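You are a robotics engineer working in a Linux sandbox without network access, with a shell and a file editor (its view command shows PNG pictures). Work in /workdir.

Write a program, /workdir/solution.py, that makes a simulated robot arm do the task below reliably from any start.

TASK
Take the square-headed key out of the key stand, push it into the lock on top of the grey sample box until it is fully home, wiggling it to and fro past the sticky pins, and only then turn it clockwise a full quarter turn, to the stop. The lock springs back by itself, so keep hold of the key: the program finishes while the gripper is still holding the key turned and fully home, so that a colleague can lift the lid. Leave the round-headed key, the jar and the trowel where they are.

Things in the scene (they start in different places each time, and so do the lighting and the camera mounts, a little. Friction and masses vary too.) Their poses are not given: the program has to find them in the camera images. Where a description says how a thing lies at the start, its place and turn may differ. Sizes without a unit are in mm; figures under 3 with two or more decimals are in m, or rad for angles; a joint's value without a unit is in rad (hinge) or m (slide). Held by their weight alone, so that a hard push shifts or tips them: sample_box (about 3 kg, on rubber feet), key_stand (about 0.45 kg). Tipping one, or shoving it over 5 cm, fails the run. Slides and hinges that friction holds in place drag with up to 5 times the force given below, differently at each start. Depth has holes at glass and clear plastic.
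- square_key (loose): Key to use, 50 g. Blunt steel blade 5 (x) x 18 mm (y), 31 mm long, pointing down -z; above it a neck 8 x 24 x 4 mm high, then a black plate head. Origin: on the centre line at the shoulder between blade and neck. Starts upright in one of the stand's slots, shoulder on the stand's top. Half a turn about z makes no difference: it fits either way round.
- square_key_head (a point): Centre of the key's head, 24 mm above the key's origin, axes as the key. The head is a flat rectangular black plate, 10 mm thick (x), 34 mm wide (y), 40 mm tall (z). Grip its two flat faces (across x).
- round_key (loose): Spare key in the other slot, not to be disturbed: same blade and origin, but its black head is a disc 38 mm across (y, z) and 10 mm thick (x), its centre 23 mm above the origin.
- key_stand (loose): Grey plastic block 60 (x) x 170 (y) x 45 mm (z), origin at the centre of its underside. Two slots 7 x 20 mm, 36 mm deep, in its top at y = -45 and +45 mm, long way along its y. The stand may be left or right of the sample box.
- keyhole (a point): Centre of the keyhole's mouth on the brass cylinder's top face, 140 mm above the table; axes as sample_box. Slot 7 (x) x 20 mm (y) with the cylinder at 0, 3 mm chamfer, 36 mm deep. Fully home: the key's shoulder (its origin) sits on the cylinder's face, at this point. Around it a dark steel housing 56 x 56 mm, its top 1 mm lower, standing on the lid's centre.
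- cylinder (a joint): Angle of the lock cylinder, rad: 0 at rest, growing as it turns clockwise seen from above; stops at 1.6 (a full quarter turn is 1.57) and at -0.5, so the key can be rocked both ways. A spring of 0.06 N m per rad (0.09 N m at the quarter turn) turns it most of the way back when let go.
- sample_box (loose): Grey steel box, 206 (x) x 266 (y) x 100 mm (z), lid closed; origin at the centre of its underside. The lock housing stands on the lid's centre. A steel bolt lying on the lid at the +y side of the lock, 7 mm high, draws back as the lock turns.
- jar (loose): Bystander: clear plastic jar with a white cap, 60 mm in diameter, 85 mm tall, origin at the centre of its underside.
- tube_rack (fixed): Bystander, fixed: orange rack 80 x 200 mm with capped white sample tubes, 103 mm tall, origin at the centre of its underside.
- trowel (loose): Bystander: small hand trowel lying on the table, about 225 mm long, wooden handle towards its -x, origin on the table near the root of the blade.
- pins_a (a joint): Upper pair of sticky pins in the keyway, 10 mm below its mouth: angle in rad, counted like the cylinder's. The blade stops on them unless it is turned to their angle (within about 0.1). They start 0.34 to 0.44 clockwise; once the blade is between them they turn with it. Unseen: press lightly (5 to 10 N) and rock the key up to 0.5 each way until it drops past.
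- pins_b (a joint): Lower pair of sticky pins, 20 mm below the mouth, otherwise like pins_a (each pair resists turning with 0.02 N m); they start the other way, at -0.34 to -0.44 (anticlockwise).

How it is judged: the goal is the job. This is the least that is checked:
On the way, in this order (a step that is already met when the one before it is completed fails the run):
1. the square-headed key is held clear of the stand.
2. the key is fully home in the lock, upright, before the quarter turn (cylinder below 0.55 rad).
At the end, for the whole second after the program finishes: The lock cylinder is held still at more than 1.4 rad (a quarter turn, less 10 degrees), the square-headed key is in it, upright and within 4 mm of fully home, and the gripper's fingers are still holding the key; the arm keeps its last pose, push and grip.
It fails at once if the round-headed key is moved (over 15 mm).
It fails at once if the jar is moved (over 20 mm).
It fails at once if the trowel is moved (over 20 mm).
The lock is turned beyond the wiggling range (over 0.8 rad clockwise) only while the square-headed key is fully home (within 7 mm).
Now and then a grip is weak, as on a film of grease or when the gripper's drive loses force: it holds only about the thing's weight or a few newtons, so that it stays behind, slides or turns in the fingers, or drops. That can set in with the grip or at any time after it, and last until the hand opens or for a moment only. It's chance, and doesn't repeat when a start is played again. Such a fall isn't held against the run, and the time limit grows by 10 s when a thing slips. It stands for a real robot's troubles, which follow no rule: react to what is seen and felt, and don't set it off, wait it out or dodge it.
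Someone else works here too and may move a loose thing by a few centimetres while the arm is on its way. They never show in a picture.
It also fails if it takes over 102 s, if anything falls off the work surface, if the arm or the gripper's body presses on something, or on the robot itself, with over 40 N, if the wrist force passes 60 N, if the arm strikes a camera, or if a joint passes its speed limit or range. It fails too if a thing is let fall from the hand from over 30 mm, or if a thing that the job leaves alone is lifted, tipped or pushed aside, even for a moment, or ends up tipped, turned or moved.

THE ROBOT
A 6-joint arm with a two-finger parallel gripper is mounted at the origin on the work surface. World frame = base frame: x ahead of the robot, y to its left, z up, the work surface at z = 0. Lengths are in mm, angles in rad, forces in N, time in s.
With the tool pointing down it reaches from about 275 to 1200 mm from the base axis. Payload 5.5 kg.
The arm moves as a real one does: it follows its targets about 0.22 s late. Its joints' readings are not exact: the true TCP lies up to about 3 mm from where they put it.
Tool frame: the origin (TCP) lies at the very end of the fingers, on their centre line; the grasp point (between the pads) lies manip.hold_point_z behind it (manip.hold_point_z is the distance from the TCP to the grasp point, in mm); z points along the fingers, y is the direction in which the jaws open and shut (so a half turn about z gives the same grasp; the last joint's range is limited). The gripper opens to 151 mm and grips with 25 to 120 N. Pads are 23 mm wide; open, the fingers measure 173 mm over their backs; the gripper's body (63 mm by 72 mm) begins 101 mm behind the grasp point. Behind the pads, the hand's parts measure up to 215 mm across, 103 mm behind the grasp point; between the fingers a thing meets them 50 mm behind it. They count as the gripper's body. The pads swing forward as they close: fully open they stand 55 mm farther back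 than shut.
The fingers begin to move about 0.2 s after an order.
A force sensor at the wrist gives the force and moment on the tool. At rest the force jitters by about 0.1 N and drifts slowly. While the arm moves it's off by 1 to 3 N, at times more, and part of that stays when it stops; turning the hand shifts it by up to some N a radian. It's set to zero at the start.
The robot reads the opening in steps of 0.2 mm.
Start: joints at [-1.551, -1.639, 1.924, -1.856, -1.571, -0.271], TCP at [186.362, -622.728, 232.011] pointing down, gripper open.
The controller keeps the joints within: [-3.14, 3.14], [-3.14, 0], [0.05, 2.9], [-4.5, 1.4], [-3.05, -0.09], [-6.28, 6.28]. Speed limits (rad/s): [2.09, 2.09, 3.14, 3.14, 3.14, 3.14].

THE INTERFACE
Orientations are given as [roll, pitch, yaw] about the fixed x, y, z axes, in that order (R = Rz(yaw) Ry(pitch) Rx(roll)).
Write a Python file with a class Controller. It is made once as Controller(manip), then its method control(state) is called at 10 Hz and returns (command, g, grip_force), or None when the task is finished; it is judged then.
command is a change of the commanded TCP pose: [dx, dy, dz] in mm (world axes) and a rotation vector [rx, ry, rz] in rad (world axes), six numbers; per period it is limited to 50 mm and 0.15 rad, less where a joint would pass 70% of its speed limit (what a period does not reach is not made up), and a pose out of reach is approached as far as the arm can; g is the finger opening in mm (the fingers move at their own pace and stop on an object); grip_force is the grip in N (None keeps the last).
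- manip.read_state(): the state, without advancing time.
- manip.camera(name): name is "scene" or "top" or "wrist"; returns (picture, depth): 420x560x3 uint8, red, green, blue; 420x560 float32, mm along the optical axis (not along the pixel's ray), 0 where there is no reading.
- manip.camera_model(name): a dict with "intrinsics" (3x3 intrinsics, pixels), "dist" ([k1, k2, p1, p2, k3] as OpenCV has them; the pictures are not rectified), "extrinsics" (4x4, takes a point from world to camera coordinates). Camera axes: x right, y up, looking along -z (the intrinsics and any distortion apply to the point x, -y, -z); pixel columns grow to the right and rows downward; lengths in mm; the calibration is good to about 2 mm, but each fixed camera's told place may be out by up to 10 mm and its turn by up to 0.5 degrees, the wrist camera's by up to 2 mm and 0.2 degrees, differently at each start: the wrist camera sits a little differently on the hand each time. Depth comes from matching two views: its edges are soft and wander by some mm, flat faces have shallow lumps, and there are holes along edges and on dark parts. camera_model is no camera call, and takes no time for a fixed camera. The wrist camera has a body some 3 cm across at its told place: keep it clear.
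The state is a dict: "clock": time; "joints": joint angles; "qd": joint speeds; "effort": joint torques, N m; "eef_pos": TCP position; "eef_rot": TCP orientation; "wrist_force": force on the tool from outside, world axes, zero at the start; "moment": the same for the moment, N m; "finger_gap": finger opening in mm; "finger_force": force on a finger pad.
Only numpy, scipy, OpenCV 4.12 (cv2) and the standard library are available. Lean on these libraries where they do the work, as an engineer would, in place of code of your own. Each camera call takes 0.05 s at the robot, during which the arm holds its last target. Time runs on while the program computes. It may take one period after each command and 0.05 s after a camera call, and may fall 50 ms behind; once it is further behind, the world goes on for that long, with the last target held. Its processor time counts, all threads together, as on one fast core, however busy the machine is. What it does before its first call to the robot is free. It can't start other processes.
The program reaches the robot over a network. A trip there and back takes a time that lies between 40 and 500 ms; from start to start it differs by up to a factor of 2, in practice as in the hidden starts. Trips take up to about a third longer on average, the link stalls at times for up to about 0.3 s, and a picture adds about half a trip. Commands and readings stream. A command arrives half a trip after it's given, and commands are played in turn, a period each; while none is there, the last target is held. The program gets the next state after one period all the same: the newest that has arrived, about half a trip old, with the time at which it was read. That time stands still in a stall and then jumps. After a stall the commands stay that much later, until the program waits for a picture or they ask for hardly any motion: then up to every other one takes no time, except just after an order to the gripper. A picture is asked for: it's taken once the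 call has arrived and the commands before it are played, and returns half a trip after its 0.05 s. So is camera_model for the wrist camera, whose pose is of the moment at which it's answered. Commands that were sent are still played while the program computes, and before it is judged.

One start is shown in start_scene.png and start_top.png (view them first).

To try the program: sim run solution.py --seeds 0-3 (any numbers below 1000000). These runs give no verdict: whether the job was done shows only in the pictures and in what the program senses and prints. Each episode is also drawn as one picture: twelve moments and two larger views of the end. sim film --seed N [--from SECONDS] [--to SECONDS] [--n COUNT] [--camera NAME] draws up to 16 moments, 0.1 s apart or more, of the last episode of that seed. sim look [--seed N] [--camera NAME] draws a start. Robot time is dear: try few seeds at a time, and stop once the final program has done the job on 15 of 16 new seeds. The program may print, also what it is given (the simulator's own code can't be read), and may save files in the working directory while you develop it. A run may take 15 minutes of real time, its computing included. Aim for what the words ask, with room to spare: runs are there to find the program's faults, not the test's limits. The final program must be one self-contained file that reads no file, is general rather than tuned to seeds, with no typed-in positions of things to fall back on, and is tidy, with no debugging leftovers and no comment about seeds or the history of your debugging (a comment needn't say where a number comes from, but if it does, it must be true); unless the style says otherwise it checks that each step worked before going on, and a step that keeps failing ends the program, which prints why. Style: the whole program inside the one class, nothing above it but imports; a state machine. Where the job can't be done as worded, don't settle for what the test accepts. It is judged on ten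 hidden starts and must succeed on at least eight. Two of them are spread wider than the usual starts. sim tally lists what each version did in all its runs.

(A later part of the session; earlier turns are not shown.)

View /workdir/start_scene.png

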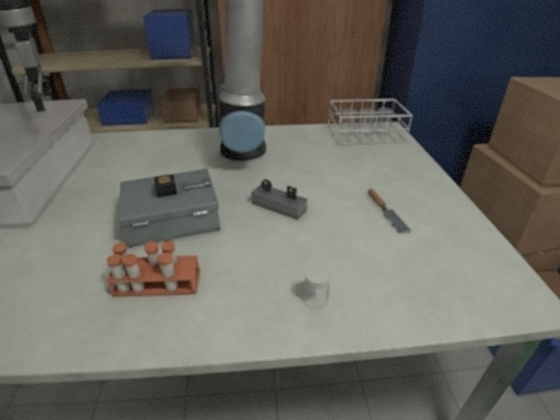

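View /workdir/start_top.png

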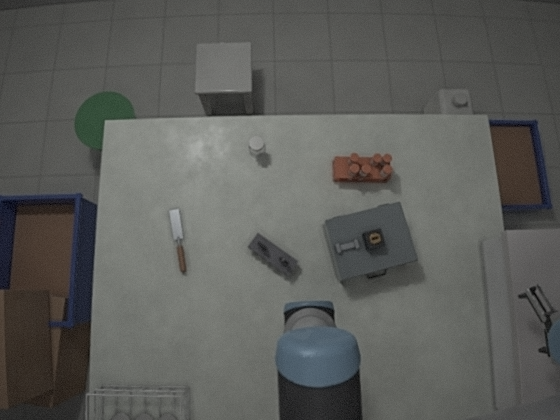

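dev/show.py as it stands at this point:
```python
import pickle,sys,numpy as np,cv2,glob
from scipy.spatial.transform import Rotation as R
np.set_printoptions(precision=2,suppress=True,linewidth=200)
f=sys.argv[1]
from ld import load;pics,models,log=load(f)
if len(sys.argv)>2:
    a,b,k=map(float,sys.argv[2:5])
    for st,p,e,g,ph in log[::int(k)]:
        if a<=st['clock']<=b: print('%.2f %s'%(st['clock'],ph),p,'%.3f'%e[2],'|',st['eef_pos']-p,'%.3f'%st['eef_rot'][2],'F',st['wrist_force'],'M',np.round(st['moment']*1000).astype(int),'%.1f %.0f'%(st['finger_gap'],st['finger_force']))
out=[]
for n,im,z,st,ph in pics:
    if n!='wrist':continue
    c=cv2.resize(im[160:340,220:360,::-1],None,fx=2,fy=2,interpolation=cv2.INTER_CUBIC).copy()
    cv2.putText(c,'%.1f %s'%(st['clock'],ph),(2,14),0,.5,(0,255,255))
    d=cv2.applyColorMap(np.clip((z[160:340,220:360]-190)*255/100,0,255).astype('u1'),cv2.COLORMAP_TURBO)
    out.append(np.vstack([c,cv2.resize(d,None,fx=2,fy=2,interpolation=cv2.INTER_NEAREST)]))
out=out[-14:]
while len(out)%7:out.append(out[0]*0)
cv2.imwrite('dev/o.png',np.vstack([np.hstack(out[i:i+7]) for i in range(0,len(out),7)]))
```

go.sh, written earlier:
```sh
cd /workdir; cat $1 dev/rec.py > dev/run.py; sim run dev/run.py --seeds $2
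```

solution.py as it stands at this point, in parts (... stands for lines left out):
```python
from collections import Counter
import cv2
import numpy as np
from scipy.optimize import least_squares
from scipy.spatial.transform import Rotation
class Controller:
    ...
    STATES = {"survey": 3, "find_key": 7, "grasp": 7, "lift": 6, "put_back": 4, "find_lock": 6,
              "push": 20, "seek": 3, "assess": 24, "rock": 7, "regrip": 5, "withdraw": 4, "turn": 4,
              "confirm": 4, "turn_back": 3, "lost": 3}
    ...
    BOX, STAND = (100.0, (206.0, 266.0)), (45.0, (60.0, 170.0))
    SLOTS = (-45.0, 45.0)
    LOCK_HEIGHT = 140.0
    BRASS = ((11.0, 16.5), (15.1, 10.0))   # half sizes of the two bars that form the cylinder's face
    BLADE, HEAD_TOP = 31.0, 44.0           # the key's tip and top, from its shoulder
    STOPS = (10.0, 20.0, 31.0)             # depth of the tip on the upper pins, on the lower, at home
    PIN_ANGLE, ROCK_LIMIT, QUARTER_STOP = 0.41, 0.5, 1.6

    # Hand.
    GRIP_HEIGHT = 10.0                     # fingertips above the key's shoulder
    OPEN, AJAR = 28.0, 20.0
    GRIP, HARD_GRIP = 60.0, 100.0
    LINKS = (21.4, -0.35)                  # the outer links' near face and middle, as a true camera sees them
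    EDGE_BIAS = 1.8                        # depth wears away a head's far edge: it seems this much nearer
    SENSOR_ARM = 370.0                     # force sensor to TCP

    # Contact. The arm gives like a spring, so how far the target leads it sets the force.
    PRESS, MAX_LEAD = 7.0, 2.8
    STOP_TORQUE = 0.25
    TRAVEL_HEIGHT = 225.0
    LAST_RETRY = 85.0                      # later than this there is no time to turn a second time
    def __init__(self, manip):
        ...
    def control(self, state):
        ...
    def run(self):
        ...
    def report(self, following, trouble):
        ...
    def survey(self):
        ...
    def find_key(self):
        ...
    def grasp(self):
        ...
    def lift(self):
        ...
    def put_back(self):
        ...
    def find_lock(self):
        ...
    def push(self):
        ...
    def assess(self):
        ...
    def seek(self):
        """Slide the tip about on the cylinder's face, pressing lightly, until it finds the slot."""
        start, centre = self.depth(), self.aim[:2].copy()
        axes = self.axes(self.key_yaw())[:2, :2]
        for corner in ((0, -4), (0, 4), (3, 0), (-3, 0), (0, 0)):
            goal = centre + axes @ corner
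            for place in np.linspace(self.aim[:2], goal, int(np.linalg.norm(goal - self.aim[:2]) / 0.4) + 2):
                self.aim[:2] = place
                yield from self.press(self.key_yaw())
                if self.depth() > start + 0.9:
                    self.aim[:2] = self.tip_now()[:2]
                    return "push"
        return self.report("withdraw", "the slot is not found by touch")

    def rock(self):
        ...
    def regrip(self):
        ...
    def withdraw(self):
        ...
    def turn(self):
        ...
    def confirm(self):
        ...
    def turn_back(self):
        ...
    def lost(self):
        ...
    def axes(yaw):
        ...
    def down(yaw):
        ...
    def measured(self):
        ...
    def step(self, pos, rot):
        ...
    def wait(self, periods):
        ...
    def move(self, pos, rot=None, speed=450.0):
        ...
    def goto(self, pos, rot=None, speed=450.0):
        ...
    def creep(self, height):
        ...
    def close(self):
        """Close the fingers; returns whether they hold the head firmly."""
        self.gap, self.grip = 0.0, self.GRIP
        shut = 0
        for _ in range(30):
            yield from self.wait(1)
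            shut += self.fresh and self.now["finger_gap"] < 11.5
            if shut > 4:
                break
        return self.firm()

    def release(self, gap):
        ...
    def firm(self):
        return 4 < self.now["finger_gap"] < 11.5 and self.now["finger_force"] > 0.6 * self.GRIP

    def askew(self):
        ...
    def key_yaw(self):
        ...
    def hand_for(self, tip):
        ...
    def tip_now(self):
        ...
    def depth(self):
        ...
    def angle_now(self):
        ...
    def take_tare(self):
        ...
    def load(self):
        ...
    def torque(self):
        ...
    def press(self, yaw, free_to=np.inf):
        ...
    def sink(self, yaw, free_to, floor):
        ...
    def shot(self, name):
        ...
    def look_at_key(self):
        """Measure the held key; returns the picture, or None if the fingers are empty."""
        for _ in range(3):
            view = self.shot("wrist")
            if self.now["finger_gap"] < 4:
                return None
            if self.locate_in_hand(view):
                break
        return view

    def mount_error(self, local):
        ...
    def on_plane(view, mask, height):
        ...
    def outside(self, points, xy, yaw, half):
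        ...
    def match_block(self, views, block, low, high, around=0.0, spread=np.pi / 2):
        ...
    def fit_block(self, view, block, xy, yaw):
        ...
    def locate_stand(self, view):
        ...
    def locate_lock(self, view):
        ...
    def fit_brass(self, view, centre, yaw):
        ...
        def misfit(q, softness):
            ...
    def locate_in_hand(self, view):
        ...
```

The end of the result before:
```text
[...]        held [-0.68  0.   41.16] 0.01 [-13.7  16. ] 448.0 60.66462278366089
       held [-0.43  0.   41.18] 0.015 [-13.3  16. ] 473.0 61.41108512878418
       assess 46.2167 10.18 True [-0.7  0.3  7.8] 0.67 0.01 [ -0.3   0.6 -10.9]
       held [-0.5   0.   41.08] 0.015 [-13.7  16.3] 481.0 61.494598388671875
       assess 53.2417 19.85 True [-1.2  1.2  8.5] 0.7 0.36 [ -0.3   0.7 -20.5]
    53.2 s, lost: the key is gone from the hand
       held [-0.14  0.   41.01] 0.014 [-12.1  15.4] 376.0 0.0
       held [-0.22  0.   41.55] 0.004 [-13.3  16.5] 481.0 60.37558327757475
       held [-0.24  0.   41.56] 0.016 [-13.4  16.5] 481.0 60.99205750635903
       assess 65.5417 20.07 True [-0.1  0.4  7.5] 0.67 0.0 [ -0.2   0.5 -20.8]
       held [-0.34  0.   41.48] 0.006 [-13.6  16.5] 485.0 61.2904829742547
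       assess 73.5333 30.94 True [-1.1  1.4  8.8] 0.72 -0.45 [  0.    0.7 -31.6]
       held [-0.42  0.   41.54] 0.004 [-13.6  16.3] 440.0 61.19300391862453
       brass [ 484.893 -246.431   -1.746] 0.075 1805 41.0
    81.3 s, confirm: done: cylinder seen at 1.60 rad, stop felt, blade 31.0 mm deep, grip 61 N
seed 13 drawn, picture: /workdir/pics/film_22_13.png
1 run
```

```bash
cd /workdir; python3 dev/show.py dev/r_26521_1343.pkl 8 18 2
```

View /workdir/dev/o.png

```text
8.14 grasp [584.74 122.76  96.26] -2.322 | [34.93 33.81 38.14] -2.310 F [0.97 0.57 0.4 ] M [ 40 -30   3] 28.0 0
8.34 grasp [584.74 122.76  96.26] -2.322 | [14.26 13.55 15.36] -2.317 F [-0.4   0.46 -0.93] M [-114  104   15] 28.0 0
8.53 grasp [584.74 122.76  96.26] -2.322 | [3.37 3.22 3.64] -2.321 F [-0.04  0.02 -0.55] M [-68  94  -4] 28.0 0
8.74 grasp [584.74 122.76  96.26] -2.322 | [0.54 0.53 0.6 ] -2.322 F [0.35 0.03 0.27] M [-18  32   4] 28.0 0
8.94 grasp [584.66 121.77  94.76] -2.322 | [0.17 1.08 1.6 ] -2.322 F [0.28 0.29 0.03] M [ 1 25 -2] 28.0 0
9.84 grasp [584.58 120.78  93.26] -2.322 | [0.16 1.98 3.  ] -2.322 F [0.49 0.32 0.09] M [  6  23 -11] 28.0 0
10.03 grasp [584.58 120.78  93.26] -2.322 | [0.17 1.97 3.01] -2.322 F [0.39 0.37 0.12] M [-3 35 -5] 28.0 0
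10.24 grasp [584.58 120.78  92.9 ] -2.322 | [0.17 1.58 2.8 ] -2.322 F [0.59 0.54 0.31] M [ -2  16 -14] 28.0 0
10.45 grasp [584.58 120.78  91.3 ] -2.322 | [0.01 0.41 2.59] -2.322 F [0.29 0.33 0.14] M [  4  10 -11] 28.0 0
10.65 grasp [584.58 120.78  90.58] -2.322 | [-0.01  0.08  2.8 ] -2.322 F [0.34 0.28 0.14] M [12 26  3] 28.0 0
10.85 grasp [584.58 120.78  90.36] -2.322 | [-0.   0.   2.8] -2.322 F [0.51 0.45 0.13] M [ 4 28 -2] 28.0 0
11.05 grasp [584.58 120.78  89.45] -2.322 | [ 0.   -0.01  2.71] -2.322 F [0.26 0.55 0.04] M [ 9 24  4] 28.0 0
11.25 grasp [584.58 120.78  88.26] -2.322 | [-0.02  0.    2.8 ] -2.322 F [0.34 0.4  0.15] M [9 9 2] 28.0 0
11.44 grasp [584.58 120.78  87.81] -2.322 | [-0.02 -0.01  2.8 ] -2.322 F [0.39 0.43 0.14] M [ 6 19  5] 28.0 0
11.64 grasp [584.58 120.78  87.4 ] -2.322 | [ 0.01 -0.02  2.8 ] -2.322 F [0.28 0.38 0.05] M [ 6 10 -5] 28.0 0
11.84 grasp [584.58 120.78  86.4 ] -2.322 | [-0.   -0.01  2.8 ] -2.322 F [0.31 0.26 0.09] M [ 3 37 -8] 28.0 0
12.05 grasp [584.58 120.78  85.47] -2.322 | [ 0.01 -0.01  2.8 ] -2.322 F [ 0.4   0.06 -0.03] M [-2 23 -8] 28.0 0
12.24 grasp [584.58 120.78  84.97] -2.322 | [-0.   -0.01  2.8 ] -2.322 F [0.32 0.36 0.11] M [ -2  15 -11] 28.0 0
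12.44 grasp [584.58 120.78  84.32] -2.322 | [ 0.02 -0.01  2.8 ] -2.322 F [0.31 0.4  0.01] M [ 0  3 10] 28.0 0
12.64 grasp [584.58 120.78  83.35] -2.322 | [-0.02 -0.    2.8 ] -2.322 F [ 0.48  0.28 -0.07] M [ 3 17 -3] 28.0 0
12.85 grasp [584.58 120.78  82.62] -2.322 | [-0.   -0.01  2.8 ] -2.322 F [0.36 0.33 0.14] M [-8 11 17] 28.0 0
13.03 grasp [584.58 120.78  73.53] -2.322 | [-0.01 -0.01 11.35] -2.322 F [0.19 0.24 0.38] M [18 24 -1] 28.0 0
13.22 grasp [584.58 120.78  58.82] -2.322 | [-0.01 -0.01 25.34] -2.322 F [0.12 0.1  0.25] M [15 18  7] 28.0 0
13.42 grasp [584.58 120.78  56.3 ] -2.322 | [-0.   -0.01 27.02] -2.322 F [ 0.28  0.12 -0.07] M [ -1  22 -16] 28.0 0
13.51 grasp [584.58 120.78  56.3 ] -2.322 | [ 0.03 -0.02 26.5 ] -2.322 F [0.21 0.05 0.37] M [10 12 -1] 28.0 0
13.83 grasp [584.58 120.78  56.3 ] -2.322 | [ 0.13 -0.02 13.36] -2.322 F [ 0.73 -0.13  0.04] M [21  9 -2] 28.0 0
14.05 grasp [584.58 120.78  56.3 ] -2.322 | [-0.06 -0.01  4.27] -2.322 F [0.24 0.42 0.41] M [ 8 23 -2] 28.0 0
14.23 grasp [584.58 120.78  56.3 ] -2.322 | [-0.05 -0.01  1.09] -2.322 F [ 0.3   0.31 -0.16] M [ 1 25  9] 28.0 0
14.45 grasp [584.58 120.78  56.3 ] -2.322 | [-0.01 -0.02  0.17] -2.322 F [ 0.53  0.35 -0.06] M [  6  11 -12] 28.0 0
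15.34 grasp [584.58 120.78  56.3 ] -2.322 | [-0.01 -0.   -0.  ] -2.322 F [ 0.44  0.31 -0.19] M [  0  18 -10] 28.0 0
15.53 grasp [584.58 120.78  56.3 ] -2.322 | [-0.01 -0.01  0.01] -2.322 F [ 0.52  0.43 -0.11] M [-10  30   2] 28.0 0
15.73 grasp [584.58 120.78  56.3 ] -2.322 | [-0.   -0.    0.01] -2.322 F [ 0.49  0.26 -0.08] M [-7 32  6] 28.0 0
15.95 grasp [584.58 120.78  56.3 ] -2.322 | [ 0.36 -0.09  0.33] -2.322 F [1.21 0.4  5.97] M [ -29 -239   -3] 7.3 60
16.14 grasp [584.58 120.78  56.3 ] -2.322 | [ 0.49 -0.07  0.43] -2.322 F [0.74 0.11 4.29] M [ -81 -109  -15] 7.3 60
16.36 lift [584.58 120.78  56.3 ] -2.322 | [ 0.48 -0.07  0.42] -2.322 F [0.73 0.14 4.4 ] M [ -83 -127  -12] 7.3 60
16.53 lift [584.58 120.78  56.3 ] -2.322 | [ 0.48 -0.07  0.43] -2.322 F [0.65 0.18 4.44] M [ -99 -114   -2] 7.3 60
16.73 lift [584.58 120.78  56.3 ] -2.322 | [ 0.48 -0.07  0.42] -2.322 F [0.69 0.11 4.36] M [ -88 -114    7] 7.3 60
16.97 lift [584.58 120.78  56.3 ] -2.322 | [ 0.48 -0.07  0.42] -2.322 F [0.62 0.03 4.44] M [ -83 -120   -3] 7.3 60
17.15 lift [584.65 120.86  56.84] -2.322 | [-0.07 -0.09 -0.51] -2.322 F [ 0.38  0.3  -0.24] M [-3 26 -5] 20.0 0
17.33 lift [585.21 121.46  60.62] -2.322 | [-0.62 -0.68 -4.31] -2.322 F [ 0.47  0.33 -0.09] M [-5 33  1] 20.0 0
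17.56 lift [585.99 122.3   65.98] -2.322 | [-1.42 -1.52 -9.67] -2.322 F [ 0.45  0.2  -0.11] M [-6 27 -7] 20.0 0
17.75 lift [586.55 122.89  69.77] -2.322 | [ -1.94  -2.09 -13.35] -2.322 F [ 0.67  0.31 -0.1 ] M [16  4 -5] 20.0 0
17.95 lift [586.62 122.97  70.3 ] -2.322 | [ -1.85  -1.84 -12.39] -2.322 F [ 0.02  0.59 -0.15] M [-29  58   5] 20.0 0
```

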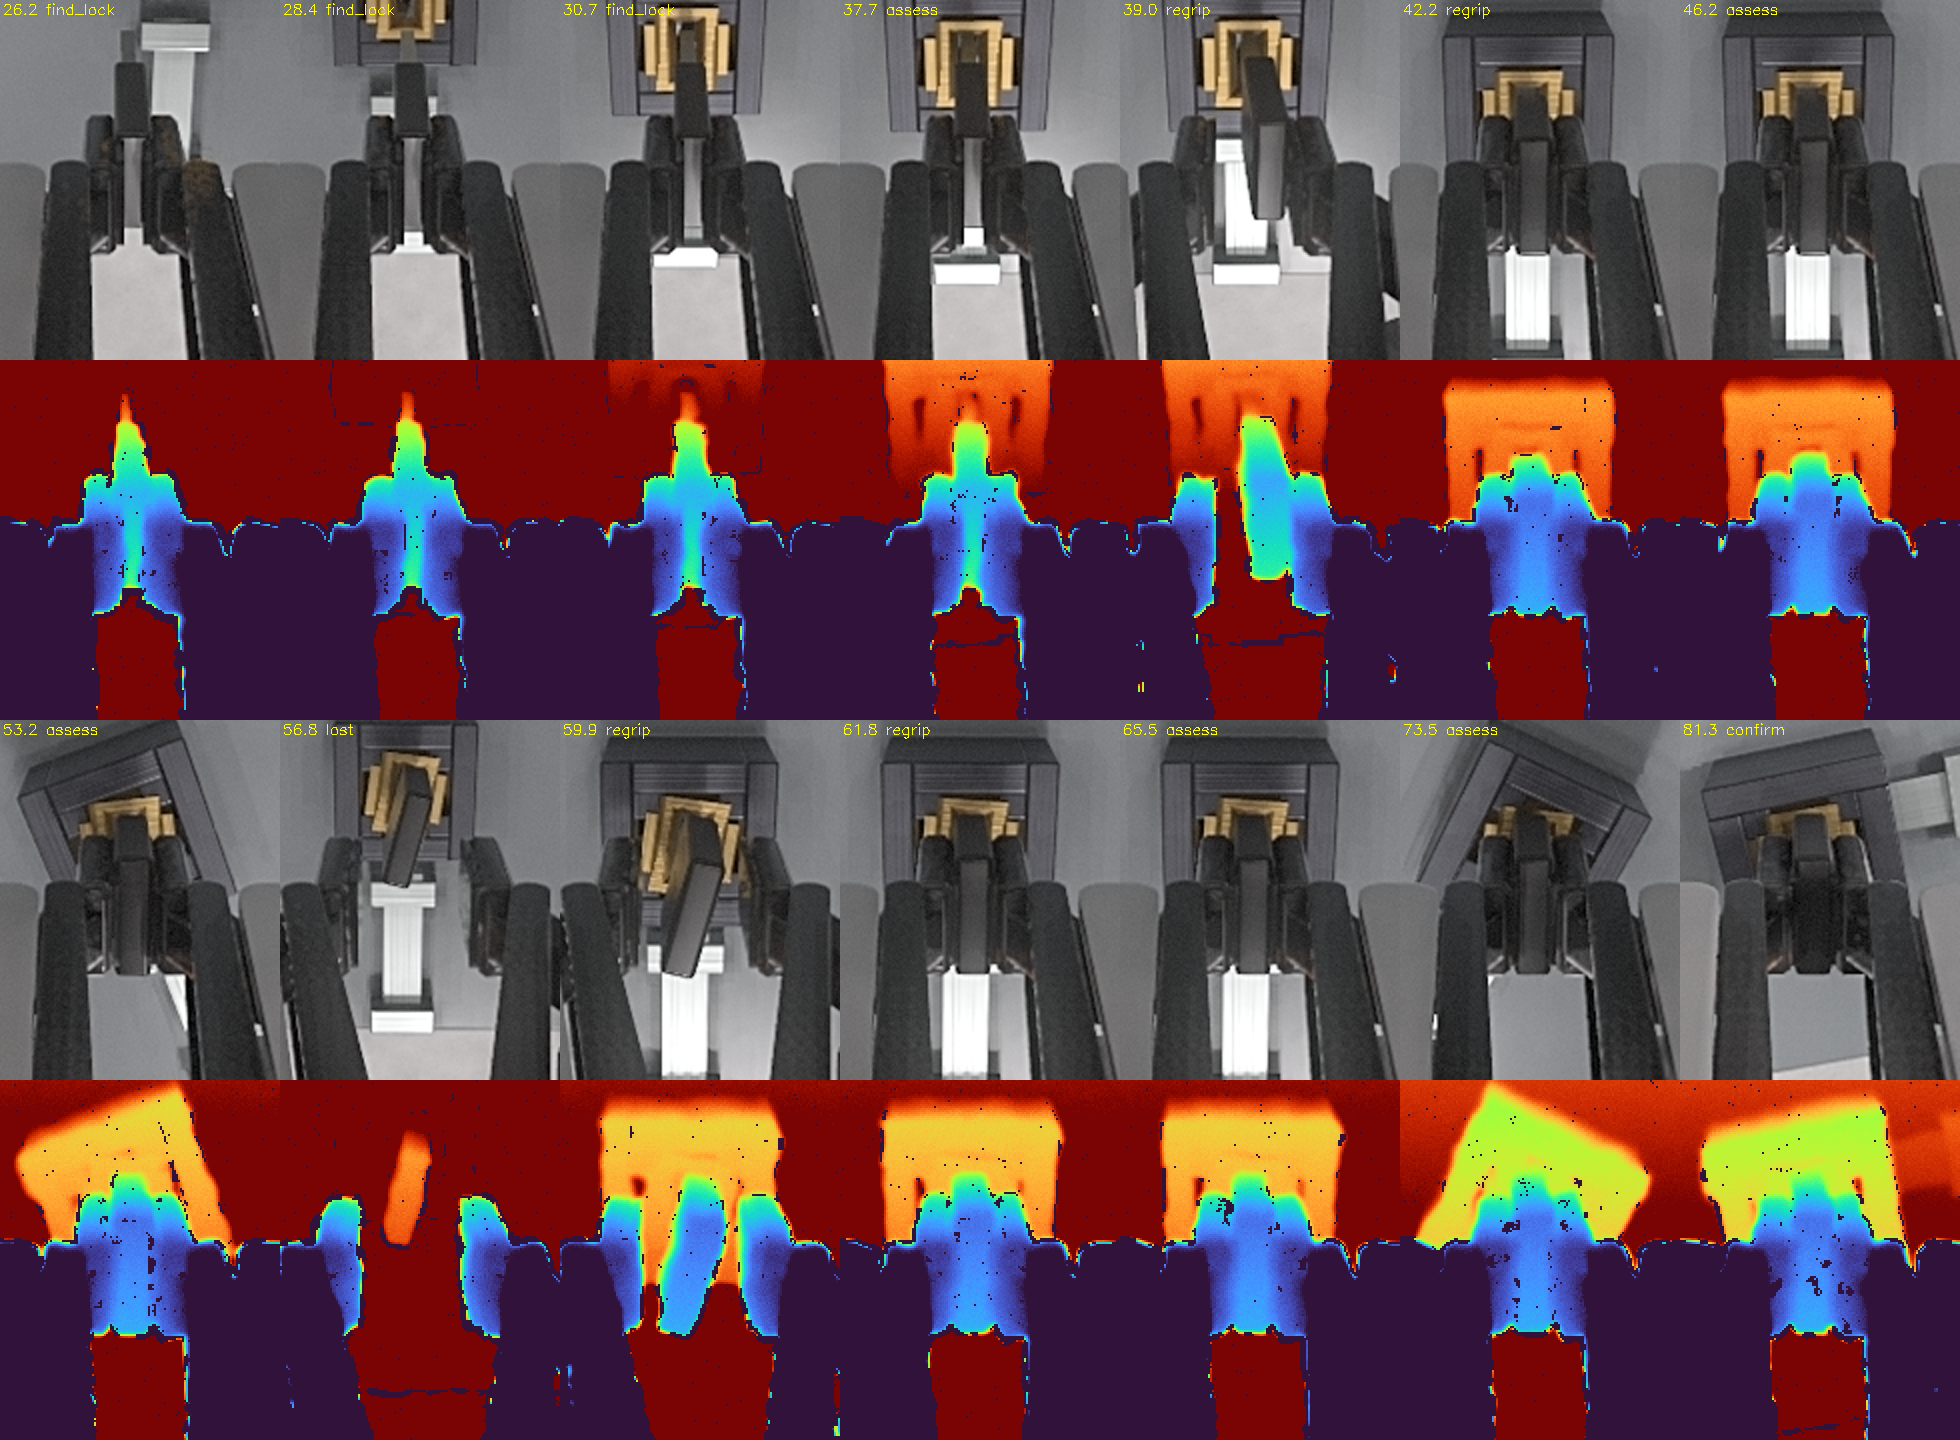

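```bash
cd /workdir; python3 - <<'E'
import re
s=open('solution.py').read()
s=re.sub(r"\n *print\('   .*","",s)
def rep(a,b):
    global s
    assert s.count(a)==1,a
    s=s.replace(a,b)
rep("((0, -4), (0, 4), (3, 0), (-3, 0), (0, 0))","((0, -5), (0, 5), (3, 0), (-3, 0), (0, 0))")
rep('return 4 < self.now["finger_gap"] < 11.5 and','return self.EMPTY < self.now["finger_gap"] < self.SHUT and')
rep('self.now["finger_gap"] < 11.5\n','self.now["finger_gap"] < self.SHUT\n')
rep('self.now["finger_gap"] < 4:','self.now["finger_gap"] < self.EMPTY:')
rep("    OPEN, AJAR = 28.0, 20.0\n","    OPEN, AJAR = 28.0, 20.0                # openings to straddle the head, and to keep it from toppling\n    EMPTY, SHUT = 3.0, 11.5                # the opening lies between these when the head is gripped\n")
rep("# the outer links' near face and middle, as a true camera sees them","# tool x of the outer links' near face, and y of their middle")
open('solution.py','w').write(s)
E
cat > dev/inj3.py <<'E'

_B0 = Controller
class Controller(_B0):
    """Test harness: a finger lands on the head; the tip is aimed 3 mm off along the slot."""
    n=0; p=0
    def creep(self,h):
        self.n+=1
        if self.n==1: yield from self.move(self.pos+self.axes(self.stand[1])[:,0]*18)
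        return (yield from _B0.creep(self,h))
    def push(self):
        self.p+=1
        if self.p==1: self.aim[:2]-=self.axes(self.box[1])[:2,1]*3.2
        return (yield from _B0.push(self))
E
cat solution.py dev/inj3.py > dev/t.py; sh dev/go.sh dev/t.py 14; cat solution.py
```

```text
seed 14: ran (67.81 s, 0.98 s of it while the program computed)
  peaks (forces smoothed over 0.04 s; joint_speed as a share of its limit): {'wrist_N': 22.74, 'joint_speed': 0.48}
  printed:
    /workdir/dev/r_26653_80a5.pkl
    11.5 s, grasp: the fingers land on something
    33.8 s, assess: the blade does not enter the keyhole
    66.3 s, confirm: done: cylinder seen at 1.63 rad, stop felt, blade 30.8 mm deep, grip 61 N
seed 14 drawn, picture: /workdir/pics/film_23_14.png
1 run
from collections import Counter

import cv2
import numpy as np
from scipy.optimize import least_squares
from scipy.spatial.transform import Rotation


class Controller:
    """Takes the square-headed key from its stand, works it into the lock and holds it turned.

    A state machine: each state is a generator that yields one command per period and
    returns the name of the next state. Units are mm, rad, N and s.
    """

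    # How often each state may be entered before the program gives up.
    STATES = {"survey": 3, "find_key": 7, "grasp": 7, "lift": 6, "put_back": 4, "find_lock": 6,
              "push": 20, "seek": 3, "assess": 24, "rock": 7, "regrip": 5, "withdraw": 4, "turn": 4,
              "confirm": 4, "turn_back": 3, "lost": 3}

    # Things: (height of the top face, size in x and y).
    BOX, STAND = (100.0, (206.0, 266.0)), (45.0, (60.0, 170.0))
    SLOTS = (-45.0, 45.0)
    LOCK_HEIGHT = 140.0
    BRASS = ((11.0, 16.5), (15.1, 10.0))   # half sizes of the two bars that form the cylinder's face
    BLADE, HEAD_TOP = 31.0, 44.0           # the key's tip and top, from its shoulder
    STOPS = (10.0, 20.0, 31.0)             # depth of the tip on the upper pins, on the lower, at home
    PIN_ANGLE, ROCK_LIMIT, QUARTER_STOP = 0.41, 0.5, 1.6

    # Hand.
    GRIP_HEIGHT = 10.0                     # fingertips above the key's shoulder
    OPEN, AJAR = 28.0, 20.0                # openings to straddle the head, and to keep it from toppling
    EMPTY, SHUT = 3.0, 11.5                # the opening lies between these when the head is gripped
    GRIP, HARD_GRIP = 60.0, 100.0
    LINKS = (21.4, -0.35)                  # tool x of the outer links' near face, and y of their middle
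    EDGE_BIAS = 1.8                        # depth wears away a head's far edge: it seems this much nearer
    SENSOR_ARM = 370.0                     # force sensor to TCP

    # Contact. The arm gives like a spring, so how far the target leads it sets the force.
    PRESS, MAX_LEAD = 7.0, 2.8
    STOP_TORQUE = 0.25
    TRAVEL_HEIGHT = 225.0
    LAST_RETRY = 85.0                      # later than this there is no time to turn a second time

    def __init__(self, manip):
        self.manip = manip
        self.now = None                    # newest robot state
        self.fresh = True                  # whether it is newer than the one before
        self.pos = self.rot = None         # commanded TCP pose
        self.gap, self.grip = self.OPEN, self.GRIP
        self.cameras = {}
        self.stand = self.box = None       # (xy, yaw)
        self.slot = self.lock = None       # mouths of the square key's slot and of the keyhole
        self.tip = self.lean = None        # the key's tip and turn in the tool frame
        self.aim = None                    # commanded place of the tip
        self.angle = 0.0                   # commanded clockwise turn of the key from the box's axes
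        self.lead = 0.6                    # lead that gives the pressing force
        self.tare = None
        self.blocked = False
        self.stop_felt = False
        self.phase, self.trouble = "survey", ""
        self.commands = self.run()

    def control(self, state):
        self.fresh = self.now is None or state["clock"] > self.now["clock"]
        self.now = state
        if self.phase in ("lift", "put_back", "find_lock") and self.gap == 0 and not self.firm():
            self.grip = self.HARD_GRIP     # a weak grip in the air: squeezing harder is all there is
        command = next(self.commands, None)
        return None if command is None else (command, self.gap, self.grip)

    def run(self):
        self.pos, self.rot = self.measured()
        visits = Counter()
        while self.phase in self.STATES:
            visits[self.phase] += 1
            if visits[self.phase] > self.STATES[self.phase]:
                self.phase = self.report("failed", f"{self.phase} keeps failing ({self.trouble})")
                break
            self.phase = yield from getattr(self, self.phase)()
        if self.phase == "failed":
            print(f"Gave up: {self.trouble}")

    def report(self, following, trouble):
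        self.trouble = trouble
        print(f"{self.now['clock']:.1f} s, {self.phase}: {trouble}")
        return following

    # ---------------------------------------------------------------- states

    def survey(self):
        """Find the box and the stand roughly, with the fixed cameras."""
        area = np.array([200.0, -600.0]), np.array([1100.0, 700.0])
        views = []
        for name in ("top", "scene"):
            views.append(self.shot(name))
            heights = views[-1]["points"][..., 2]
            heights -= np.median(heights[abs(heights) < 25])   # the table is at zero
            self.box = self.box or self.match_block(views, self.BOX, *area)
            stand = self.match_block(views, self.STAND, *area)
            if self.box and stand:
                self.stand = stand
                yield from self.move(self.pos + [0, 0, 60])
                yield from self.move([*stand[0], 260.0], self.down(stand[1]))
                return "find_key"
        yield from self.wait(5)
        return self.report("survey", "the box and the stand are not both seen")

    def find_key(self):
        """Look at the stand from near by and pick the flat-topped head."""
        xy, yaw = self.stand
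        self.gap = self.OPEN
        yield from self.goto([*(xy + 30 * self.axes(yaw)[:2, 1]), 160.0], self.down(yaw))
        view = self.shot("wrist")
        if not self.locate_stand(view):
            yield from self.goto(self.pos + [0, 0, 140])
            if not self.locate_stand(self.shot("wrist")):
                return self.report("failed", "the stand is not where it was seen")
            return self.report("find_key", "the stand has moved")
        if self.slot is None:
            return self.report("find_key", "no square head is seen in the stand")
        return "grasp"

    def grasp(self):
        """Check from just above the key, straddle its head and close."""
        for _ in range(3):
            expected = self.slot
            yield from self.goto(expected + [0, 0, self.HEAD_TOP + 6], self.down(self.stand[1]), 250)
            if not self.locate_stand(self.shot("wrist")) or self.slot is None:
                return self.report("find_key", "the key is not under the hand")
            if np.linalg.norm(self.slot - expected) < 4:
                break
        else:
            return self.report("find_key", "the key does not stay in one place")
        yield from self.move([*self.slot[:2], self.pos[2] - 3], self.down(self.stand[1]))
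        trouble = "the fingers land on something"
        if (yield from self.creep(self.slot[2] + self.HEAD_TOP - 5)):
            yield from self.goto(self.slot + [0, 0, self.GRIP_HEIGHT], speed=90)
            trouble = "the key is not between the fingers"
            if self.locate_in_hand(self.shot("wrist")) and not self.askew():
                trouble = "no firm grip on the key"
                for _ in range(3):
                    if (yield from self.close()):
                        return "lift"
                    yield from self.release(self.OPEN)
        yield from self.move([*self.pos[:2], self.slot[2] + self.HEAD_TOP + 20], speed=120)
        return self.report("find_key", trouble)

    def lift(self):
        """Draw the key out and see that it came along."""
        yield from self.goto(self.slot + [0, 0, self.GRIP_HEIGHT + self.BLADE + 10], speed=90)
        if not self.look_at_key():
            yield from self.release(self.OPEN)
            return self.report("find_key", "the key stayed behind")
        if self.askew() or not self.firm():
            return self.report("put_back", "the grip is weak")
        return "find_lock"

    def put_back(self):
        """Lower a poorly held key into its slot, so that it can be gripped afresh."""
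        self.take_tare()
        self.aim = self.pos + self.rot.apply(self.tip)
        yield from self.sink(self.stand[1], self.slot[2] - 18, self.slot[2] - 14)
        if self.look_at_key() and self.tip_now()[2] > self.slot[2] - 6:
            yield from self.move(self.pos + [0, 0, 25], speed=60)
            return self.report("find_lock", "the key does not go back into its slot; going on")
        yield from self.release(self.OPEN)
        return "grasp"

    def find_lock(self):
        """Carry the key to the box, find the keyhole and bring the tip just above it."""
        yield from self.move([*self.pos[:2], self.TRAVEL_HEIGHT], speed=300)
        for rise in (0, 0, 90, 0):
            xy, yaw = self.box
            behind = xy + 30 * self.axes(yaw)[:2, 1]
            yield from self.goto([*behind, self.TRAVEL_HEIGHT + rise], self.down(yaw), 350)
            view = self.look_at_key()
            if not view:
                return "lost"
            if self.locate_lock(view) and not rise and np.linalg.norm(self.box[0] - xy) < 35:
                break
        else:
            return self.report("find_lock", "the keyhole is not seen")
        yield from self.goto(*self.hand_for(self.lock + [0, 0, 6]), 90)
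        view = self.look_at_key()
        if not view:
            return "lost"
        face = self.fit_brass(view, self.lock, self.key_yaw())
        if face is None or np.linalg.norm(face[0] - self.lock) > 2:
            return self.report("find_lock", "the box has moved")
        self.lock = (self.lock + face[0]) / 2
        self.take_tare()
        self.aim = self.lock + [0, 0, 2.5]
        yield from self.move(*self.hand_for(self.aim), 30)
        return "push"

    def push(self):
        """Press the key in until something stops it, or until it is past the next stop."""
        stop = self.lock[2] - next((s for s in self.STOPS if s > self.depth() + 0.5), self.STOPS[-1])
        self.blocked = yield from self.sink(self.key_yaw(), stop + 0.2, stop - 2.5)
        return "assess"

    def assess(self):
        """See how deep the key really is (it may have slid in the fingers) and choose what follows."""
        yield from self.wait(1)
        before = self.tip
        view = self.look_at_key()
        if not view:
            return "lost"
        slid = np.linalg.norm(self.tip - before) > 2
        self.aim = self.pos + self.rot.apply(self.tip)
        depth = self.depth()
        if depth < 6:
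            face = self.fit_brass(view, self.lock, self.key_yaw())
            if face is None or np.linalg.norm(face[0] - self.lock) > 3:
                return self.report("withdraw", "the box has moved")
            return self.report("withdraw" if slid else "seek", "the blade does not enter the keyhole")
        if slid or self.askew() or not self.firm():
            return self.report("regrip", "the key slips in the fingers")
        if depth > self.BLADE - 2:
            return "turn"
        return "rock" if self.blocked else "push"

    def seek(self):
        """Slide the tip about on the cylinder's face, pressing lightly, until it finds the slot."""
        start, centre = self.depth(), self.aim[:2].copy()
        axes = self.axes(self.key_yaw())[:2, :2]
        for corner in ((0, -5), (0, 5), (3, 0), (-3, 0), (0, 0)):
            goal = centre + axes @ corner
            for place in np.linspace(self.aim[:2], goal, int(np.linalg.norm(goal - self.aim[:2]) / 0.4) + 2):
                self.aim[:2] = place
                yield from self.press(self.key_yaw())
                if self.depth() > start + 0.9:
                    self.aim[:2] = self.tip_now()[:2]
                    return "push"
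        return self.report("withdraw", "the slot is not found by touch")

    def rock(self):
        """Press lightly and rock the key to and fro until it drops past the pins."""
        start = self.depth()
        side = 1 if start < sum(self.STOPS[:2]) / 2 else -1
        for goal, dwell in ((self.PIN_ANGLE, 14), (self.ROCK_LIMIT, 5), (-self.ROCK_LIMIT, 5)):
            goal *= side
            while dwell:
                self.angle += np.clip(goal - self.angle, -0.035, 0.035)
                dwell -= abs(goal - self.angle) < 1e-6
                yield from self.press(self.key_yaw())
                if not self.firm():
                    return "assess"
                if self.depth() > start + 1.2:
                    self.angle -= np.clip(self.angle, -0.05, 0.05)
                    return "push"
        self.angle = 0.0
        return self.report("push", "the key does not drop past the pins")

    def regrip(self):
        """Let the key stand in the lock and take it again, squarely."""
        yield from self.release(self.AJAR)
        self.locate_in_hand(self.shot("wrist"))
        height = self.BLADE - np.clip(self.depth(), self.STOPS[0], self.BLADE) + self.GRIP_HEIGHT
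        yield from self.goto(self.lock + [0, 0, height], self.down(self.key_yaw()), 50)
        self.take_tare()
        yield from self.close()
        self.tip, self.lean = np.array([0, 0, self.BLADE + self.GRIP_HEIGHT]), Rotation.identity()
        if not self.look_at_key():
            return "lost"
        self.aim = self.pos + self.rot.apply(self.tip)
        return "push"

    def withdraw(self):
        """Back out of the keyhole's mouth, to aim again."""
        yield from self.move(self.pos + [0, 0, 15], speed=50)
        return "find_lock"

    def turn(self):
        """Turn clockwise, pressing the key home, until the stop is felt."""
        while self.angle < self.QUARTER_STOP:
            self.angle += min(0.06, 0.015 + 0.3 * (self.QUARTER_STOP - self.angle))
            yield from self.press(self.key_yaw())
            if not self.firm() and self.now["clock"] < self.LAST_RETRY:
                return self.report("turn_back", "the grip is weak")
        self.stop_felt = False
        running = self.torque()
        for _ in range(40):                # the key has play in the slot and goes further than the cylinder
            self.angle = min(self.angle + 0.012, 1.9)
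            yield from self.press(self.key_yaw())
            if self.angle_now() < 1.55:
                running = self.torque()
            elif self.torque() > running + self.STOP_TORQUE:
                self.stop_felt = True
                self.angle = self.angle_now() + 0.01
                break
        for _ in range(10):
            yield from self.press(self.key_yaw())
        return "confirm"

    def confirm(self):
        """See that the cylinder is turned and the key is home and held."""
        yield from self.wait(4)
< truncated lines 309-401 >
...  if self.now["wrist_force"][2] > resting + 5:
                break
            if at < height:
                return True
            z = np.clip(at - self.MAX_LEAD, self.pos[2] - 0.8, self.pos[2])
            yield from self.step(np.r_[self.pos[:2], z], self.rot)
        return False

    def close(self):
        """Close the fingers; returns whether they hold the head firmly."""
        self.gap, self.grip = 0.0, self.GRIP
        shut = 0
        for _ in range(30):
            yield from self.wait(1)
            shut += self.fresh and self.now["finger_gap"] < self.SHUT
            if shut > 4:
                break
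        return self.firm()

    def release(self, gap):
        self.gap, self.grip = gap, self.GRIP
        for _ in range(25):
            yield from self.wait(1)
            if self.now["finger_gap"] > gap - 1.5:
                break

    # ---------------------------------------------------------------- the held key

    def firm(self):
        return self.EMPTY < self.now["finger_gap"] < self.SHUT and self.now["finger_force"] > 0.6 * self.GRIP

    def askew(self):
        return (abs(self.tip[2] - self.BLADE - self.GRIP_HEIGHT) > 4 or abs(self.tip[0]) > 8
                or self.lean.magnitude() > 0.12)

    def key_yaw(self):
        return self.box[1] - self.angle

    def hand_for(self, tip):
        """TCP pose that holds the key upright at its commanded turn, with its tip at a given place."""
        rot = self.down(self.key_yaw()) * self.lean.inv()
        return tip - rot.apply(self.tip), rot

    def tip_now(self):
        pos, rot = self.measured()
        return pos + rot.apply(self.tip)

    def depth(self):
        return self.lock[2] - self.tip_now()[2]

    def angle_now(self):
        turn = self.measured()[1] * self.lean * self.down(self.box[1]).inv()
        return -turn.as_rotvec()[2]

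    def take_tare(self):
        self.tare = np.array(self.now["wrist_force"]), np.array(self.now["moment"])

    def load(self):
        """Force on the tip. Its sideways part comes from the moment, which drifts less."""
        push = self.now["wrist_force"][2] - self.tare[0][2]
        moment = 1000 * (self.now["moment"] - self.tare[1])
        arm = self.measured()[1].apply(self.tip + [0, 0, self.SENSOR_ARM])
        return np.array([(moment[1] + arm[0] * push) / arm[2], (arm[1] * push - moment[0]) / arm[2], push])

    def torque(self):
        return self.now["moment"][2] - self.tare[1][2]

    def press(self, yaw, free_to=np.inf):
        """One period of pressing down lightly while giving way sideways.

        Above the height free_to no contact is expected, and the key may go faster.
        """
        load = self.load()
        if self.fresh:
            side = np.linalg.norm(load[:2])
            if side > 1.0:
                self.aim[:2] += load[:2] / side * min(0.03 * (side - 1.0), 0.06 + 0.006 * side)
            if load[2] > 3:
                self.lead = np.clip(self.lead * max(self.PRESS / load[2], 0.7) ** 0.04, 0.35, 1.4)
        height = self.tip_now()[2]
        goal = height - self.lead
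        if load[2] <= 3:
            goal = min(goal, max(free_to, height - self.MAX_LEAD))
        self.aim[2] = max(goal, self.aim[2] - 0.6)
        turn = (self.down(yaw) * self.lean.inv() * self.rot.inv()).as_rotvec()
        turn *= min(1.0, 0.08 / max(np.linalg.norm(turn), 1e-9))
        rot = Rotation.from_rotvec(turn) * self.rot
        yield from self.step(self.aim - rot.apply(self.tip), rot)

    def sink(self, yaw, free_to, floor):
        """Press the tip down to the height floor; returns whether something stopped it first."""
        lowest, since = self.tip_now()[2], self.now["clock"]
        while lowest > floor:
            yield from self.press(yaw, free_to)
            height = self.tip_now()[2]
            if height < lowest - 0.15:
                lowest, since = height, self.now["clock"]
            patience = 0.7 if self.load()[2] > 3.5 and height < free_to + 1.2 else 1.8
            if self.now["clock"] > since + patience:
                return True
        return False

    # ---------------------------------------------------------------- seeing

    def shot(self, name):
        """A picture with a ray and a world point (NaN without depth) for every pixel."""
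        first = name not in self.cameras
        if first:
            model = self.manip.camera_model(name)
        rgb, depth = self.manip.camera(name)
        self.now = self.manip.read_state()
        depth = np.where(depth > 0, depth, np.nan)[..., None]
        frame = np.eye(4)
        if name == "wrist":
            frame[:3, 3], rot = self.measured()
            frame[:3, :3] = rot.as_matrix()
        if first:
            pixels = np.indices(depth.shape[:2], float)[::-1].reshape(2, -1).T[:, None]
            flat = cv2.undistortPoints(pixels, model["intrinsics"], model["dist"])[:, 0]
            mount = np.linalg.inv(model["extrinsics"] @ frame)
            rays = (np.c_[flat, np.ones(len(flat))] * [1, -1, -1] @ mount[:3, :3].T).reshape(rgb.shape)
            eye = mount[:3, 3]
            if name == "wrist":
                eye = eye - self.mount_error(eye + rays * depth)
            self.cameras[name] = eye, rays
        eye, rays = self.cameras[name]
        local = eye + rays * depth
        eye, rays = frame[:3, 3] + frame[:3, :3] @ eye, rays @ frame[:3, :3].T
        return {"rgb": rgb.astype(np.float32), "eye": eye, "rays": rays, "points": eye + rays * depth,
                "local": local}

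    def look_at_key(self):
        """Measure the held key; returns the picture, or None if the fingers are empty."""
        for _ in range(3):
            view = self.shot("wrist")
            if self.now["finger_gap"] < self.EMPTY:
                return None
            if self.locate_in_hand(view):
                break
        return view

    def mount_error(self, local):
        """Error of the wrist camera's told place, from where it sees the two outer finger links."""
        x, y, z = local.reshape(-1, 3).T
        links = (z > -100) & (z < -70) & (x > 14.5) & (x < 27) & (abs(y) < 70)
        if min((links & (y > 0)).sum(), (links & (y < 0)).sum()) < 200:
            return np.zeros(3)
        face = np.median(x[links])
        links &= abs(x - face) < 2
        middle = (y[links & (y > 0)].mean() + y[links & (y < 0)].mean()) / 2
        return np.r_[np.subtract([face, middle], self.LINKS).clip(-5, 5), 0.0]

    @staticmethod
    def on_plane(view, mask, height):
        """Where the rays of the masked pixels meet a level plane."""
        rays = view["rays"][mask]
        return view["eye"] + rays * ((height - view["eye"][2]) / rays[:, 2:])

    def outside(self, points, xy, yaw, half):
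        """How far points lie outside a rectangle (negative within it)."""
        return (abs((points[..., :2] - xy) @ self.axes(yaw)[:2, :2]) - half).max(-1)

    def match_block(self, views, block, low, high, around=0.0, spread=np.pi / 2):
        """Rough (xy, yaw) of a grey block in an area, by matching its top to a height map."""
        height, size = block
        cell = 5.0
        shape = np.ceil((high - low) / cell).astype(int)
        points = np.concatenate([view["points"].reshape(-1, 3) for view in views])
        rgb = np.concatenate([view["rgb"].reshape(-1, 3) for view in views])
        keep = (points[:, :2] > low).all(1) & (points[:, :2] < high).all(1) & (points[:, 2] < height + 65)
        points, rgb = points[keep], rgb[keep]
        wrong = (rgb[:, 0] > 1.4 * rgb[:, 2] + 5) | (points[:, 2] < height - 18)
        votes = np.where(wrong, -1.0, points[:, 2] < height + 18)
        index = np.ravel_multi_index(((points[:, :2] - low) / cell).astype(int).T, shape)
        grid = np.bincount(index, votes, shape.prod()) / np.bincount(index, None, shape.prod()).clip(1)
        grid = grid.reshape(shape).astype(np.float32)
        reach = int((np.hypot(*size) / 2 + 20) / cell)
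        offsets = np.mgrid[-reach:reach + 1, -reach:reach + 1].transpose(1, 2, 0) * cell
        best, found = 0.5, None
        for yaw in around + np.arange(-spread, spread, 0.06):
            out = self.outside(offsets, 0.0, yaw, np.divide(size, 2))
            top, ring = out < 0, (out >= 0) & (out < 20)
            kernel = (top / top.sum() - 0.5 * ring / ring.sum()).astype(np.float32)
            score = cv2.filter2D(grid, -1, kernel, borderType=cv2.BORDER_CONSTANT)
            if score.max() > best:
                best = score.max()
                found = low + (np.array(np.unravel_index(score.argmax(), shape)) + 0.5) * cell, yaw
        return found

    def fit_block(self, view, block, xy, yaw):
        """Centre and yaw of a block's top face, fitted to the edges where the depth falls away."""
        height, half = block[0], np.divide(block[1], 2)
        out, z = self.outside(view["points"], xy, yaw, half), view["points"][..., 2]
        level = z[(out < -5) & (abs(z - height) < 10)]
        if len(level) < 500:
            return None
        height = np.median(level)
        small = np.ones((3, 3), np.uint8)
        face = ((out < 20) & (abs(z - height) < 4)).astype(np.uint8)
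        face = cv2.morphologyEx(face, cv2.MORPH_CLOSE, small)
        near_drop = cv2.dilate((z < height - 6).astype(np.uint8), np.ones((7, 7), np.uint8)) > 0
        edge = self.on_plane(view, (face > cv2.erode(face, small)) & near_drop & (out > -20), height)
        if len(edge) < 100:
            return None
        fit = least_squares(lambda q: self.outside(edge, q[:2], q[2], half) - q[3], [*xy, yaw, 0.0],
                            loss="soft_l1", x_scale=[1, 1, 0.01, 1]).x
        return np.r_[fit[:2], height], fit[2]

    def locate_stand(self, view):
        """Update the stand's pose and the slot that holds the square head (None if neither does)."""
        xy, yaw = self.stand
        rough = self.match_block([view], self.STAND, xy - 190, xy + 190, yaw, 0.7)
        fit = rough and self.fit_block(view, self.STAND, *rough)
        if not fit:
            return False
        centre, yaw = fit
        self.stand, self.slot = (centre[:2], yaw), None
        points = (view["points"].reshape(-1, 3) - centre) @ self.axes(yaw)
        points = points[(abs(points[:, 0]) < 8) & (points[:, 2] > 25) & (points[:, 2] < 50)]
        flattest = 1.8   # the disc falls 4.3 mm at 12 mm from its middle, the plate not at all
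        for y in self.SLOTS:
            strips = [points[abs(points[:, 1] - y - offset) < 2, 2] for offset in (-12, 0, 12)]
            if min(map(len, strips)) < 8:
                continue
            left, middle, right = (np.percentile(strip, 85) for strip in strips)
            sag = abs(middle - (left + right) / 2)
            if sag < flattest and abs(middle - self.HEAD_TOP) < 4:
                top = points[(abs(points[:, 1] - y) < 24) & (points[:, 2] > middle - 3)]
                head = np.percentile(top[:, :2], [2, 98], axis=0).mean(0) + [0, self.EDGE_BIAS]
                flattest = sag
                self.slot = centre + self.axes(yaw) @ [*(head + [0, y]) / 2, 0]
        return True

    def locate_lock(self, view):
        """Update the box's pose, the keyhole's place and the cylinder's angle."""
        xy, yaw = self.box
        rough = self.match_block([view], self.BOX, xy - 240, xy + 240, yaw, 0.5)
        lid = rough and self.fit_block(view, self.BOX, *rough)
        if not lid:
            return False
        self.box = rough[0], lid[1]
        points = view["points"][abs(view["points"][..., 2] - self.LOCK_HEIGHT) < 6]
        housing = points[np.linalg.norm(points[:, :2] - rough[0], axis=1) < 65]
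        if len(housing) < 500:
            return False
        seen = np.percentile(housing[:, :2] @ self.axes(lid[1])[:2, :2], [2, 98], axis=0).mean(0)
        guess = np.r_[self.axes(lid[1])[:2, :2] @ seen, np.median(housing[:, 2]) + 0.7]
        face = self.fit_brass(view, guess, lid[1])
        if face is None:
            return False
        self.lock, self.angle = face[0], lid[1] - face[1]
        self.box = self.lock[:2], lid[1]
        return True

    def fit_brass(self, view, centre, yaw):
        """Centre and yaw of the cylinder's face, fitted to its colour where the hand does not hide it."""
        hidden = (view["points"][..., 2] > centre[2] + 5).astype(np.uint8)
        clear = cv2.dilate(hidden, np.ones((7, 7), np.uint8)) == 0
        points = self.on_plane(view, clear, centre[2])
        near = np.linalg.norm(points - centre, axis=1) < 27
        points, rgb = points[near], view["rgb"][clear][near]
        if len(points) < 400:
            return None
        warmth = rgb[:, 0] - rgb[:, 2]
        dull, peak = np.percentile(warmth, [30, 98.5])
        if peak - dull < 15:
            return None
        bright = np.median(warmth[warmth > (dull + peak) / 2])
        brass = np.clip((warmth - dull) / (bright - dull) * 2 - 0.4, 0, 1)

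        def misfit(q, softness):
            out = np.minimum(*(self.outside(points, q[:2], q[2], half) for half in self.BRASS))
            mouth = self.outside(points, q[:2], q[2], (6.5, 13.0))
            return (0.5 - 0.5 * np.tanh(out / softness) - brass) * np.clip(mouth, 0, 1)

        fit = [*centre[:2], yaw]
        for softness in (2.5, 0.7):
            result = least_squares(misfit, fit, args=(softness,), x_scale=[1, 1, 0.07], max_nfev=20)
            fit = result.x
        return (np.r_[fit[:2], centre[2]], fit[2]) if np.std(result.fun) < 0.22 else None

    def locate_in_hand(self, view):
        """Update the key's pose between the fingers from the top of its head; returns whether it is there."""
        x, y, z = view["local"].reshape(-1, 3).T
        points = np.c_[x, z][(abs(y) < 2.5) & (abs(x) < 42) & (z > -66) & (z < 2)]
        if len(points) < 100:
            return False
        # The top is the fullest thin band of points that faces the wrist.
        best, top = 0, None
        for tilt in np.arange(-0.7, 0.7, 0.04):
            level = points @ [np.sin(tilt), np.cos(tilt)]
            counts, edges = np.histogram(level, np.arange(-90, 40, 0.5))
            counts = np.convolve(counts, np.ones(4), "valid")
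            if counts.max() > best:
                best, top = counts.max(), points[abs(level - edges[counts.argmax() + 2]) < 1.3]
        if best < 80:
            return False
        middle = abs(top[:, 0] - np.median(top[:, 0])) < 12
        slope, offset = np.polyfit(*top[middle].T, 1)
        tilt = -np.arctan(slope) if abs(slope) > 0.04 else 0.0
        ends = np.percentile(top[:, 0], [2, 98])
        if not 22 < np.ptp(ends) < 40:
            return False
        self.lean = Rotation.from_euler("y", tilt)
        tip = [ends.mean(), 0, offset + slope * ends.mean()] + self.lean.apply(
            [-self.EDGE_BIAS, 0, self.HEAD_TOP + self.BLADE])
        steady = self.tip is not None and np.linalg.norm(tip - self.tip) < 1.5
        self.tip = (tip + self.tip) / 2 if steady else tip
        return True
```

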